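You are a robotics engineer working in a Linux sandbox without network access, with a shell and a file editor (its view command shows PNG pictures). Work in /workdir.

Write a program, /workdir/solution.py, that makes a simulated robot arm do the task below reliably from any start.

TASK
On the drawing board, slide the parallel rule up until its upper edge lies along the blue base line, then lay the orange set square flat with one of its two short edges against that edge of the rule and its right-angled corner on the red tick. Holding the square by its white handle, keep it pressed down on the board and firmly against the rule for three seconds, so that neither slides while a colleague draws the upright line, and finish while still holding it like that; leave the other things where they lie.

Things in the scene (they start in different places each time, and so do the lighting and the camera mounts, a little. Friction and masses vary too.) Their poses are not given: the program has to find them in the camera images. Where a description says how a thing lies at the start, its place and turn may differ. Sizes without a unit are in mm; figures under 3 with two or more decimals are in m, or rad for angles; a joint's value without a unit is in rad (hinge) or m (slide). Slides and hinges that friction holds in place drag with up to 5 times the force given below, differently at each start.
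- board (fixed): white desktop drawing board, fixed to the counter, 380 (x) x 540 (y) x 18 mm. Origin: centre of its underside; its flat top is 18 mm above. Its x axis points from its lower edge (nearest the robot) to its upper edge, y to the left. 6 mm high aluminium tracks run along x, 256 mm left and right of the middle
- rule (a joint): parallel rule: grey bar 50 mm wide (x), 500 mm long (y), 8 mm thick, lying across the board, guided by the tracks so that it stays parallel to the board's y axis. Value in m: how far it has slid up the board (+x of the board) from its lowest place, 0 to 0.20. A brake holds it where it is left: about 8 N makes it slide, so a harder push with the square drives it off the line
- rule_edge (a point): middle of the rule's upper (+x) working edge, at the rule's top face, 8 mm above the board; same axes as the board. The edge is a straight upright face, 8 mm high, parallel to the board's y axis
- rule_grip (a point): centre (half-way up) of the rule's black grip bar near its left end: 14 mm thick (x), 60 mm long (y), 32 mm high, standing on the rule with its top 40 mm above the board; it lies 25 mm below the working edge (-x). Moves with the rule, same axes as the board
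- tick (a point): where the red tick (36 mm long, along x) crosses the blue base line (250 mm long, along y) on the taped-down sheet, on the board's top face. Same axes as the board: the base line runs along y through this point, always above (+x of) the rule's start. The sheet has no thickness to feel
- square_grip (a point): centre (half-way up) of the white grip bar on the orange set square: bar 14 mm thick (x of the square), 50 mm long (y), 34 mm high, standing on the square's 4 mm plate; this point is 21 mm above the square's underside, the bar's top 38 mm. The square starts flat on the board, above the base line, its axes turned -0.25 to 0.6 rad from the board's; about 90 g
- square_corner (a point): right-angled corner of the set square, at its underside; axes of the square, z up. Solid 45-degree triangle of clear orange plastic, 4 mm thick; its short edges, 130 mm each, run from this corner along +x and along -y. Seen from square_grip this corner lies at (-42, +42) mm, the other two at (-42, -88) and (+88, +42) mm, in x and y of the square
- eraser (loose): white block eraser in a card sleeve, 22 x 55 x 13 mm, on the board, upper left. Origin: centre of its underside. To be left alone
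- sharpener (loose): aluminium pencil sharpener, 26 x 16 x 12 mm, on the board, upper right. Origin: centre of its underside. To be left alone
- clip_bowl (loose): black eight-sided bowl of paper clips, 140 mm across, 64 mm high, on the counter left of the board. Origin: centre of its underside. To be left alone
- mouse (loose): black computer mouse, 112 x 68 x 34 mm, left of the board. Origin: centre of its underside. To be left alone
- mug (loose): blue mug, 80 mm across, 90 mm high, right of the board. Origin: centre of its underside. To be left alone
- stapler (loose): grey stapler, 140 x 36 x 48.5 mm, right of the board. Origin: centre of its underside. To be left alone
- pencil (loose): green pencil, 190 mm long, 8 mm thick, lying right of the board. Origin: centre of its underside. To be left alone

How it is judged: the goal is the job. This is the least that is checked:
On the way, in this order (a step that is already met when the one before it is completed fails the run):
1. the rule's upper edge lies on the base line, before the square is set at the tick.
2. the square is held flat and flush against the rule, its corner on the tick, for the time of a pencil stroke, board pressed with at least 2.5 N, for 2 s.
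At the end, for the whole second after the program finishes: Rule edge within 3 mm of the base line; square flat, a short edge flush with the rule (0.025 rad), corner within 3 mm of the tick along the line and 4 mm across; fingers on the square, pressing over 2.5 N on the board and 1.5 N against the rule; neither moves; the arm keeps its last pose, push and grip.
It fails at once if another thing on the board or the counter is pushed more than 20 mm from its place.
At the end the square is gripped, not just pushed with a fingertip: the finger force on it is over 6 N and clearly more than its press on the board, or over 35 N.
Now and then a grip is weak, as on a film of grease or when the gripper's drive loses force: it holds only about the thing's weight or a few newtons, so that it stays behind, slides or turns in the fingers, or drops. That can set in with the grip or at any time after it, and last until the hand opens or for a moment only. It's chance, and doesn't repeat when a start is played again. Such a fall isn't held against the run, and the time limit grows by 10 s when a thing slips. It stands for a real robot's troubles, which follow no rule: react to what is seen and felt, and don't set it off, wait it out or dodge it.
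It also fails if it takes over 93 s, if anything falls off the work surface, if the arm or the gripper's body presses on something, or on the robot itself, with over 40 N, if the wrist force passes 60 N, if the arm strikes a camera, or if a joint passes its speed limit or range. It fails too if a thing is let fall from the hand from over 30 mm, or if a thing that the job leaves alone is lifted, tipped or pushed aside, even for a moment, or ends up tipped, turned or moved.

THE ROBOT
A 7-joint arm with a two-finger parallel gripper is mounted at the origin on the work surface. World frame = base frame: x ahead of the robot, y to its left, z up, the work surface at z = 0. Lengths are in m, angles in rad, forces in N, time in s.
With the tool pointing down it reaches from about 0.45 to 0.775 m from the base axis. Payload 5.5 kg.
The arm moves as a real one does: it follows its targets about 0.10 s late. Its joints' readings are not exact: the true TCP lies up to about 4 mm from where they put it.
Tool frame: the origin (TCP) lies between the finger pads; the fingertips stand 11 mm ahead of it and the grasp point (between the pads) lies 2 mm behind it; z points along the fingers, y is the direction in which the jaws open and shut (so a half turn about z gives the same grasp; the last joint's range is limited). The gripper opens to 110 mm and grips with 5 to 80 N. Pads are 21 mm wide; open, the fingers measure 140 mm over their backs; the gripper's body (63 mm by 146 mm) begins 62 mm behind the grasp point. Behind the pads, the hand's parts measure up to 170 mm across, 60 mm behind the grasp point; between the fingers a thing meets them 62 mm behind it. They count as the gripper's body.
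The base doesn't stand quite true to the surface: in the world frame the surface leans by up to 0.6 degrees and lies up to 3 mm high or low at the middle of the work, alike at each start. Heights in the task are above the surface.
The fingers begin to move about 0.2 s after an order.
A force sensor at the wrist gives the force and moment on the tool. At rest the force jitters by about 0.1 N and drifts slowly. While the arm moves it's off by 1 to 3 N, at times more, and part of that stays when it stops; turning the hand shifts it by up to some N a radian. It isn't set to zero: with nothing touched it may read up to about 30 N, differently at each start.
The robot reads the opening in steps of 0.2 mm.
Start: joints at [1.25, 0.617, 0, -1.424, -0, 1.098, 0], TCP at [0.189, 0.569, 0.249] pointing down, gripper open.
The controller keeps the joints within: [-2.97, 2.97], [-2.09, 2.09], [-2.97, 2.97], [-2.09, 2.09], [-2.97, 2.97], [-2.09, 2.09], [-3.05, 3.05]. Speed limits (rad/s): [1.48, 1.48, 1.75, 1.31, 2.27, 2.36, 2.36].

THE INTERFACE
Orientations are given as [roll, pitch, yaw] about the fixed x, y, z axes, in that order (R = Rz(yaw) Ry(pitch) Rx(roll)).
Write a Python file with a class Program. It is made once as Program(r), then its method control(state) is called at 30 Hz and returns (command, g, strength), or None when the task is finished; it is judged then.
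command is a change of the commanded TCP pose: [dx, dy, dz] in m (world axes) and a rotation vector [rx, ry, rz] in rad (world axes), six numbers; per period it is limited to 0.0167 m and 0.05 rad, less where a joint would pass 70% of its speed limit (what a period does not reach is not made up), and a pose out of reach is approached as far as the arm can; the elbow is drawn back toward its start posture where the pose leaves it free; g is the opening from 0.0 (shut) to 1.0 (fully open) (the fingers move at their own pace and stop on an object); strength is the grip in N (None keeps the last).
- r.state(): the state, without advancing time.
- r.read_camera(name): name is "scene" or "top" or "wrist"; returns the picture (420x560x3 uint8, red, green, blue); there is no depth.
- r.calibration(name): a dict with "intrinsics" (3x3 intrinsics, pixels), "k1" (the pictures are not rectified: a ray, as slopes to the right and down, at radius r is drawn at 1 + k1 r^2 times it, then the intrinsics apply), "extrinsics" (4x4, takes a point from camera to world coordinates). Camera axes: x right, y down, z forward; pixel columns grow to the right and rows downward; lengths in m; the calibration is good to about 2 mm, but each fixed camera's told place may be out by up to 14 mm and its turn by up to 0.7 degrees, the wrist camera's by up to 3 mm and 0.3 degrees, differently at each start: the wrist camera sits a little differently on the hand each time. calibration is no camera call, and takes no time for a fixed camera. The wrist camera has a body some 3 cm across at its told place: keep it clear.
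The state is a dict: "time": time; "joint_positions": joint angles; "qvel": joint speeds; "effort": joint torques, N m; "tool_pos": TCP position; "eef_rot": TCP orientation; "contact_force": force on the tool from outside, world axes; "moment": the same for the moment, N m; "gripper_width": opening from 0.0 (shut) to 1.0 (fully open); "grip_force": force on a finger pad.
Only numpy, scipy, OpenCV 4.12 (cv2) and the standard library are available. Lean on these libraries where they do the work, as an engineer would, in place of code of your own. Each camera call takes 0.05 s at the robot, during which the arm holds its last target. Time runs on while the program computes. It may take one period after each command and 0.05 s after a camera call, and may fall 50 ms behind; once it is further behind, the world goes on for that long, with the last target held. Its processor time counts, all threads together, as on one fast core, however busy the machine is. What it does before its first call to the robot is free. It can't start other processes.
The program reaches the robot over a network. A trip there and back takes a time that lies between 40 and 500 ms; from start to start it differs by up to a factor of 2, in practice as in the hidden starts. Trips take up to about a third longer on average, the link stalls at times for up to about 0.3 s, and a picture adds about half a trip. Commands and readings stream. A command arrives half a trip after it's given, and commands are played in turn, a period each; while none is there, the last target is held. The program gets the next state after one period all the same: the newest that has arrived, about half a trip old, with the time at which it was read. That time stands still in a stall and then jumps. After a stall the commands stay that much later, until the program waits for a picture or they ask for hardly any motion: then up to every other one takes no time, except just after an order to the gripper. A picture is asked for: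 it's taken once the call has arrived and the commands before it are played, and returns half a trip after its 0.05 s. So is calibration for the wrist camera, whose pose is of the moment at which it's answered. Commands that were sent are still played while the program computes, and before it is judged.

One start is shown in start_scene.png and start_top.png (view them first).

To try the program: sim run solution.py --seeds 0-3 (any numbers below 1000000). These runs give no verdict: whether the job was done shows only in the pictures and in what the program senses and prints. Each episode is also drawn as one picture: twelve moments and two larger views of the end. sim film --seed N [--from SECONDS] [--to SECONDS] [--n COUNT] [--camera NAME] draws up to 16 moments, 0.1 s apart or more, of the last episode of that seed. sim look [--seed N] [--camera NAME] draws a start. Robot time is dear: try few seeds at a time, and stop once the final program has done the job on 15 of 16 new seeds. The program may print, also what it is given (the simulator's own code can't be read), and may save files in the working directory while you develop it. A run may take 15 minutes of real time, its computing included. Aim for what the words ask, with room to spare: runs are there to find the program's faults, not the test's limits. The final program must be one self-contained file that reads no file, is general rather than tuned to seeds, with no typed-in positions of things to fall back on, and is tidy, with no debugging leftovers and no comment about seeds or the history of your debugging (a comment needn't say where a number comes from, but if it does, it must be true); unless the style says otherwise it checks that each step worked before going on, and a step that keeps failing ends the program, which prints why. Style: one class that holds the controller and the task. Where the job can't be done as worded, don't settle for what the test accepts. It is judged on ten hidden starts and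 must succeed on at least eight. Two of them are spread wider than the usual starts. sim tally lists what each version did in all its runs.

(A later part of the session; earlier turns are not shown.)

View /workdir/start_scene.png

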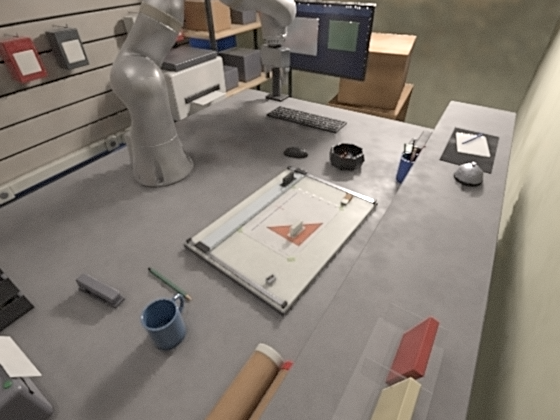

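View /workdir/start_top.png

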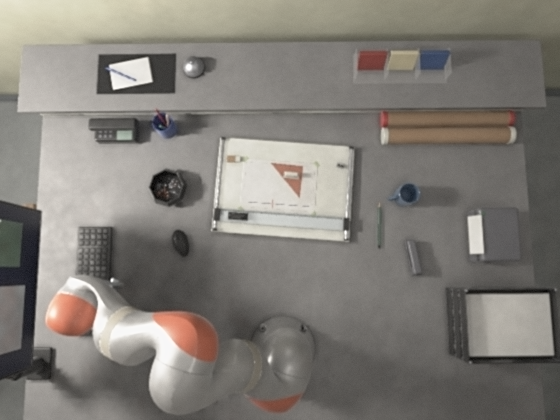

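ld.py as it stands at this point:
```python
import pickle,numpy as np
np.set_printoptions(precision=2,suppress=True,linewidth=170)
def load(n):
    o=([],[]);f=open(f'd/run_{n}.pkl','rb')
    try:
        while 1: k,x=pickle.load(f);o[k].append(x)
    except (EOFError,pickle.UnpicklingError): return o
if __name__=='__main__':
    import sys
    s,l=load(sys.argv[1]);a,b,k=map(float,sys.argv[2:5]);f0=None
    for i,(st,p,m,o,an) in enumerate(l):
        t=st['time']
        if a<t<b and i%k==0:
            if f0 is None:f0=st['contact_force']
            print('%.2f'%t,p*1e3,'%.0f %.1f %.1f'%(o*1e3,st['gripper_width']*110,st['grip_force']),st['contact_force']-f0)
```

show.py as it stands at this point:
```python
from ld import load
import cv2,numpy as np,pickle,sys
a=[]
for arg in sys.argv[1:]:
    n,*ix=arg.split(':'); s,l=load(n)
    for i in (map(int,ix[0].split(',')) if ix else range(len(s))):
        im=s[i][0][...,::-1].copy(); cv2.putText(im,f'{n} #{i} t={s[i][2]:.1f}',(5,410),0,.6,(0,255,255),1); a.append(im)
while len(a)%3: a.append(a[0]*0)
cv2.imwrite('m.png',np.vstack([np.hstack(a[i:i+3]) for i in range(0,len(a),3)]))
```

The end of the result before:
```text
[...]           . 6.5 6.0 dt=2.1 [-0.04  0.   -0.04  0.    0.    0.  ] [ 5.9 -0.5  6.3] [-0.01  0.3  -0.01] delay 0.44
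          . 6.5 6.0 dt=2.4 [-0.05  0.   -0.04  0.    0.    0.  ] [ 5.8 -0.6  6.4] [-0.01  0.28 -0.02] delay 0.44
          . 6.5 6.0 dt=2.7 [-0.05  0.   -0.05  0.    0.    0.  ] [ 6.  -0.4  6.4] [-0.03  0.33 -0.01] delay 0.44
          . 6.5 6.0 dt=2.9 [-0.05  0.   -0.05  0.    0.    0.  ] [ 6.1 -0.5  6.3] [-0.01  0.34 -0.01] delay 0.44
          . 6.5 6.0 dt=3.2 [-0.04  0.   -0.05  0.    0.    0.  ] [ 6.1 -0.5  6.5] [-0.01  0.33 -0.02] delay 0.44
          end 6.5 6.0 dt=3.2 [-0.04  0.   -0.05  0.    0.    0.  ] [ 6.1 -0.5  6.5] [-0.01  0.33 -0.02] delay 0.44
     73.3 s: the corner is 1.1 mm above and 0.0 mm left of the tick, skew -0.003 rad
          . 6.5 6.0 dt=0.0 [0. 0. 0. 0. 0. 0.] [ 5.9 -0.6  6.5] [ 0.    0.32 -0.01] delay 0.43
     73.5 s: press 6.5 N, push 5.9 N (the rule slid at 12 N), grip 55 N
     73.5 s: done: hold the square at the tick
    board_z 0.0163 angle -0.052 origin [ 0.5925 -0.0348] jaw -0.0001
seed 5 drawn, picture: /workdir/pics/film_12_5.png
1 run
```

```bash
cd /workdir; python3 ld.py 288569 23.8 33 5; echo; python3 ld.py 288569 39 44 5;  echo; python3 ld.py 288569 51 58 5; python3 show.py 288569:6,7,9,11,12,16,17,18,19
```

View /workdir/m.png

```text
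23.90 [  492.96   142.43    79.14     0.    -260.   -1622.88] 44 44.1 0.0 [0. 0. 0.]
24.07 [  492.9    142.37    66.76     0.    -260.   -1622.88] 44 44.1 0.0 [-0.23 -0.18  0.49]
24.23 [  492.83   142.31    54.38     0.    -260.   -1622.88] 44 44.1 0.0 [-0.48  0.54 -0.08]
24.40 [  492.79   142.28    47.5      0.    -260.   -1622.88] 44 44.1 0.0 [0.12 0.59 0.14]
24.57 [  492.79   142.27    47.26     0.    -260.   -1622.88] 23 44.1 0.0 [ 0.06 -0.05 -0.65]
24.74 [  492.79   142.27    47.26     0.    -260.   -1622.88] 16 44.1 0.0 [ 0.32  0.11 -1.57]
24.90 [  492.79   142.27    47.26     0.    -260.   -1622.88] 0 44.1 0.0 [ 0.28 -0.07  0.01]
25.07 [  492.79   142.27    47.26     0.    -260.   -1622.88] 0 23.7 0.0 [ 0.31  0.06 -0.22]
25.23 [  492.79   142.27    47.26     0.    -260.   -1622.88] 0 16.5 0.0 [ 0.28 -0.02 -0.42]
25.40 [  492.99   142.26    47.25     0.    -260.   -1622.88] 0 13.9 20.0 [ 0.64 -0.55 -0.81]
25.54 [  493.68   142.22    47.25     0.    -260.   -1622.88] 0 13.9 20.0 [ 0.57 -0.4  -0.56]
25.72 [  494.72   142.16    47.26     0.    -260.   -1622.88] 0 13.7 80.0 [-0.52 -0.23  0.53]
25.91 [  495.91   142.1     47.41     0.    -260.   -1622.88] 0 13.7 80.0 [-10.35   2.19   7.32]
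26.07 [  497.09   142.06    47.55     0.    -260.   -1622.88] 0 13.7 80.0 [-12.33   2.5    9.03]
26.23 [  498.07   142.03    47.6      0.    -260.   -1622.88] 0 13.7 80.0 [-11.76   2.29   4.66]
26.40 [  498.67   142.01    47.62     0.    -260.   -1622.88] 0 13.7 80.0 [-12.04   1.89   0.71]
26.57 [  498.9    142.02    47.61     0.    -260.   -1622.88] 0 13.7 80.0 [-11.65   2.02  -0.58]
26.73 [  500.1    141.97    47.61     0.    -260.   -1622.88] 0 13.7 80.0 [-11.87   1.66  -1.01]
26.87 [  502.5    141.85    47.61     0.    -260.   -1622.88] 0 13.7 80.0 [-11.86   1.57  -0.85]
27.06 [  505.92   141.68    47.61     0.    -260.   -1622.88] 0 13.7 80.0 [-12.     1.07  -0.72]
27.23 [  510.19   141.46    47.61     0.    -260.   -1622.88] 0 13.7 80.0 [-12.53   0.94   0.43]
27.41 [  515.16   141.21    47.61     0.    -260.   -1622.88] 0 13.7 80.0 [-12.14   0.47   0.89]
27.57 [  520.66   140.92    47.62     0.    -260.   -1622.88] 0 13.7 80.0 [-12.17   0.64   2.41]
27.73 [  526.52   140.61    47.64     0.    -260.   -1622.88] 0 13.7 80.0 [-12.5    0.67   2.74]
27.91 [  532.58   140.29    47.66     0.    -260.   -1622.88] 0 13.7 80.0 [-12.55   0.58   3.42]
28.07 [  538.67   139.97    47.68     0.    -260.   -1622.88] 0 13.7 80.0 [-13.54   0.12   4.59]
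28.23 [  544.63   139.66    47.71     0.    -260.   -1622.88] 0 13.7 80.0 [-12.33   0.68   4.79]
28.41 [  550.3    139.36    47.73     0.    -260.   -1622.88] 0 13.7 80.0 [-11.98  -0.09   5.03]
28.56 [  555.5    139.08    47.77     0.    -260.   -1622.88] 0 13.7 80.0 [-13.     0.19   5.15]
28.70 [  560.07   138.83    47.8      0.    -260.   -1622.88] 0 13.7 80.0 [-13.52  -0.33   5.21]
28.88 [  563.85   138.62    47.82     0.    -260.   -1622.88] 0 13.7 80.0 [-12.51   0.09   5.26]
29.07 [  566.67   138.46    47.85     0.    -260.   -1622.88] 0 13.7 80.0 [-12.2   -1.22   4.01]
29.22 [  568.37   138.35    47.88     0.    -260.   -1622.88] 0 13.7 80.0 [-12.04  -0.89   5.08]
29.40 [  568.81   138.31    47.91     0.    -260.   -1622.88] 0 13.7 80.0 [-12.15  -1.26   4.65]
29.57 [  568.81   138.29    47.93     0.    -260.   -1622.88] 0 13.7 80.0 [-12.15  -0.86   4.56]
29.73 [  568.81   138.29    47.93     0.    -260.   -1622.88] 0 13.7 80.0 [-12.25  -0.88   3.96]
29.90 [  568.81   138.29    47.93     0.    -260.   -1622.88] 0 13.7 80.0 [-12.21  -0.59   3.38]
30.47 [  569.93   138.22    47.95     0.    -260.   -1622.88] 0 13.7 80.0 [-12.41  -0.44   3.34]
30.64 [  573.25   138.03    47.96     0.    -260.   -1622.88] 0 13.7 80.0 [-12.3   -0.58   3.41]
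30.79 [  576.58   137.84    47.99     0.    -260.   -1622.88] 0 13.7 80.0 [-12.59  -0.44   3.02]
30.98 [  577.7    137.77    48.01     0.    -260.   -1622.88] 0 13.7 80.0 [-12.39  -0.34   3.14]
31.12 [  577.7    137.76    48.03     0.    -260.   -1622.88] 0 13.7 80.0 [-12.66  -0.15   3.16]
31.29 [  577.7    137.76    48.03     0.    -260.   -1622.88] 0 13.7 80.0 [-12.07  -0.07   3.09]
31.46 [  577.7    137.76    48.03     0.    -260.   -1622.88] 0 13.7 80.0 [-12.19  -0.04   2.46]
32.02 [  576.76   137.81    47.88     0.    -260.   -1622.88] 0 13.7 80.0 [-12.08  -0.09   2.48]
32.17 [  576.52   137.82    47.85     0.    -260.   -1622.88] 44 13.7 80.0 [-11.96  -0.02   2.36]
32.36 [  576.52   137.82    47.85     0.    -260.   -1622.88] 44 13.9 20.0 [-1.47 -0.47 -1.68]
32.52 [  576.52   137.82    47.85     0.    -260.   -1622.88] 44 13.9 20.0 [ 2.11 -1.28 -3.26]
32.68 [  576.52   137.82    53.04     0.    -260.   -1622.88] 44 40.1 0.0 [-0.18 -0.1  -0.05]
32.85 [  576.52   137.82    73.59     0.    -260.   -1622.88] 44 43.8 0.0 [-0.34  0.03 -0.31]

39.06 [ 704.28  -40.15   41.78    0.     -0.   1517.96] 23 44.1 0.0 [0. 0. 0.]
39.23 [ 704.28  -40.15   41.78    0.     -0.   1517.96] 16 44.1 0.0 [-0.39  0.11  0.19]
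39.36 [ 704.28  -40.15   41.78    0.     -0.   1517.96] 0 44.1 0.0 [-0.34  0.13  0.27]
39.56 [ 704.28  -40.15   41.78    0.     -0.   1517.96] 0 24.1 0.0 [-0.33  0.05  0.52]
39.73 [ 704.28  -40.15   41.78    0.     -0.   1517.96] 0 16.3 0.3 [-0.27  0.1   0.72]
39.89 [ 704.28  -40.15   41.78    0.     -0.   1517.96] 0 13.9 20.0 [-0.83  0.01  1.91]
40.06 [ 704.28  -40.15   41.78    0.     -0.   1517.96] 0 13.9 3.6 [-0.19  0.06  0.96]
40.64 [ 704.28  -40.15   44.38    0.     -0.   1517.96] 0 13.9 3.4 [-0.12  0.33  0.84]
40.79 [ 704.28  -40.15   55.12    0.     -0.   1517.96] 0 13.9 3.4 [-0.39 -0.03  0.74]
40.98 [ 704.28  -40.15   63.46    0.     -0.   1517.96] 0 13.9 3.4 [ 0.71 -0.7  -0.79]
41.14 [ 704.28  -40.15   63.78    0.     -0.   1517.96] 0 13.9 3.4 [-0.35  0.32  0.95]
41.29 [ 704.28  -40.15   63.78    0.     -0.   1517.96] 0 13.9 3.4 [-0.16 -0.    0.68]
41.86 [ 704.28  -40.15   63.78    0.     -0.   1517.96] 0 13.9 3.4 [-0.31  0.19  0.42]
42.01 [ 704.28  -40.15   63.61    0.     -0.   1517.96] 0 13.9 7.0 [-0.29  0.21  0.52]
42.17 [ 704.28  -40.15   58.7     0.     -0.   1517.96] 0 13.9 7.0 [-0.26  0.02  0.25]
42.36 [ 704.28  -40.15   50.5     0.     -0.   1517.96] 0 13.9 7.0 [-2.67  0.16  8.21]
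42.51 [ 704.28  -40.15   43.72    0.     -0.   1517.96] 0 13.9 7.0 [-4.39  0.39 14.72]
42.66 [ 704.28  -40.15   42.28    0.     -0.   1517.96] 44 13.9 7.0 [-3.66  0.63 14.51]
42.83 [ 704.28  -40.15   42.28    0.     -0.   1517.96] 44 13.9 7.0 [-3.32  0.28 13.94]
43.02 [ 704.28  -40.15   42.28    0.     -0.   1517.96] 44 13.9 20.0 [-7.96  0.55 39.59]
43.17 [ 704.28  -40.15   42.92    0.     -0.   1517.96] 44 30.6 0.0 [-0.78 -0.3  -0.52]
43.33 [ 704.28  -40.15   59.59    0.     -0.   1517.96] 44 43.4 0.0 [-0.35 -0.09  0.22]
43.52 [ 704.28  -40.15   81.07    0.     -0.   1517.96] 44 44.1 0.0 [-0.2   0.32 -0.7 ]
43.68 [ 704.19  -41.68   87.98    0.     -0.   1517.78] 44 44.1 0.0 [ 0.58 -1.39 -0.93]
43.86 [ 703.4   -54.91  102.87    0.     -0.   1516.24] 44 44.1 0.0 [0.21 0.38 2.2 ]

51.12 [ 642.37  -31.96   44.93    0.      0.   1523.51] 0 13.9 20.0 [0. 0. 0.]
51.30 [ 642.37  -31.96   44.93    0.      0.   1523.51] 0 13.9 20.0 [ 0.39  0.58 -0.14]
51.47 [ 642.37  -31.96   44.93    0.      0.   1523.51] 0 13.7 55.0 [ 0.09  0.85 -1.14]
51.62 [ 642.37  -31.96   44.93    0.      0.   1523.51] 0 13.7 55.0 [ 0.41  0.78 -0.36]
51.80 [ 642.37  -31.96   44.93    0.      0.   1523.51] 0 13.7 55.0 [ 0.47  0.48 -0.84]
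51.95 [ 642.37  -31.96   44.93    0.      0.   1523.51] 0 13.7 55.0 [ 0.5   0.4  -0.79]
52.12 [ 642.37  -31.96   44.83    0.      0.   1523.51] 0 13.7 55.0 [ 0.44  0.6  -0.71]
52.29 [ 642.37  -31.96   44.66    0.      0.   1523.51] 0 13.7 55.0 [ 0.54  0.62 -0.67]
52.47 [ 642.37  -31.96   44.49    0.      0.   1523.51] 0 13.7 55.0 [ 0.66  0.8  -0.72]
52.60 [ 642.37  -31.96   44.33    0.      0.   1523.51] 0 13.7 55.0 [ 0.43  0.6  -0.91]
52.77 [ 642.37  -31.96   44.16    0.      0.   1523.51] 0 13.7 55.0 [ 0.6   0.56 -0.33]
52.97 [ 642.37  -31.96   44.      0.      0.   1523.51] 0 13.7 55.0 [ 0.17  0.4  -0.81]
53.12 [ 642.37  -31.96   43.83    0.      0.   1523.51] 0 13.7 55.0 [ 0.38  0.51 -0.7 ]
53.30 [ 642.37  -31.96   43.66    0.      0.   1523.51] 0 13.7 55.0 [ 0.66  0.37 -0.61]
53.46 [ 642.37  -31.96   43.5     0.      0.   1523.51] 0 13.7 55.0 [ 0.56  0.22 -0.45]
53.62 [ 642.37  -31.96   43.33    0.      0.   1523.51] 0 13.7 55.0 [ 0.25  0.75 -0.51]
53.79 [ 642.37  -31.96   43.16    0.      0.   1523.51] 0 13.7 55.0 [ 0.62  0.44 -0.47]
53.92 [ 642.37  -31.96   43.      0.      0.   1523.51] 0 13.7 55.0 [ 0.43  0.5  -0.3 ]
54.00 [ 642.37  -31.96   42.87    0.      0.   1523.51] 0 13.7 55.0 [ 0.43  0.4  -0.5 ]
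54.28 [ 642.37  -31.96   42.83    0.      0.   1523.51] 0 13.7 55.0 [ 0.47  0.69 -0.48]
54.47 [ 642.37  -31.96   42.67    0.      0.   1523.51] 0 13.7 55.0 [ 0.63  0.43 -0.39]
54.63 [ 642.37  -31.96   42.5     0.      0.   1523.51] 0 13.7 55.0 [ 0.48  0.34 -0.45]
54.80 [ 642.37  -31.96   42.33    0.      0.   1523.51] 0 13.7 55.0 [ 0.64  0.56 -0.34]
54.84 [ 642.37  -31.96   42.2     0.      0.   1523.51] 0 13.7 55.0 [ 0.37  0.53 -0.29]
55.12 [ 642.37  -31.96   42.04    0.      0.   1523.51] 0 13.7 55.0 [ 0.57  0.45 -0.45]
55.27 [ 642.37  -31.96   41.87    0.      0.   1523.51] 0 13.7 55.0 [ 0.53  0.65 -0.59]
55.46 [ 642.37  -31.96   41.7     0.      0.   1523.51] 0 13.7 55.0 [ 0.86  0.59 -0.7 ]
55.62 [ 642.37  -31.96   41.54    0.      0.   1523.51] 0 13.7 55.0 [ 0.5   0.61 -0.45]
55.79 [ 642.37  -31.96   41.37    0.      0.   1523.51] 0 13.7 55.0 [0.46 0.33 0.51]
55.97 [ 642.37  -31.96   41.49    0.      0.   1523.51] 0 13.7 55.0 [-0.15  0.41  2.33]
56.10 [ 642.37  -31.96   41.59    0.      0.   1523.51] 0 13.7 55.0 [-0.78  0.33  4.09]
56.30 [ 642.37  -31.96   41.59    0.      0.   1523.51] 0 13.7 55.0 [-0.03  0.44  2.22]
56.46 [ 642.37  -31.96   41.59    0.      0.   1523.51] 0 13.7 55.0 [0.87 0.62 1.13]
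56.62 [ 642.38  -31.96   41.56   -0.13   -0.07 1523.51] 0 13.7 55.0 [0.79 0.42 1.01]
56.80 [ 642.39  -31.96   41.54   -0.29   -0.15 1523.51] 0 13.7 55.0 [0.85 0.63 1.  ]
56.97 [ 642.4   -31.96   41.51   -0.46   -0.25 1523.51] 0 13.7 55.0 [0.86 0.39 1.19]
57.12 [ 642.41  -31.96   41.48   -0.63   -0.3  1523.51] 0 13.7 55.0 [0.49 0.41 1.84]
57.26 [ 642.41  -31.96   41.46   -0.85   -0.39 1523.51] 0 13.7 55.0 [0.31 0.15 1.83]
57.47 [ 642.4   -31.96   41.43   -1.12   -0.51 1523.51] 0 13.7 55.0 [ 0.02 -0.01  2.23]
57.63 [ 642.39  -31.96   41.41   -1.42   -0.59 1523.51] 0 13.7 55.0 [-0.35  0.16  2.51]
57.79 [ 642.37  -31.96   41.4    -1.7    -0.63 1523.51] 0 13.7 55.0 [-0.01  0.12  2.85]
57.92 [ 642.36  -31.96   41.38   -1.89   -0.64 1523.51] 0 13.7 55.0 [-0.32  0.04  3.21]
Traceback (most recent call last):
  File "/workdir/show.py", line 7, in <module>
    im=s[i][0][...,::-1].copy(); cv2.putText(im,f'{n} #{i} t={s[i][2]:.1f}',(5,410),0,.6,(0,255,255),1); a.append(im)
       ~^^^
IndexError: list index out of range
```

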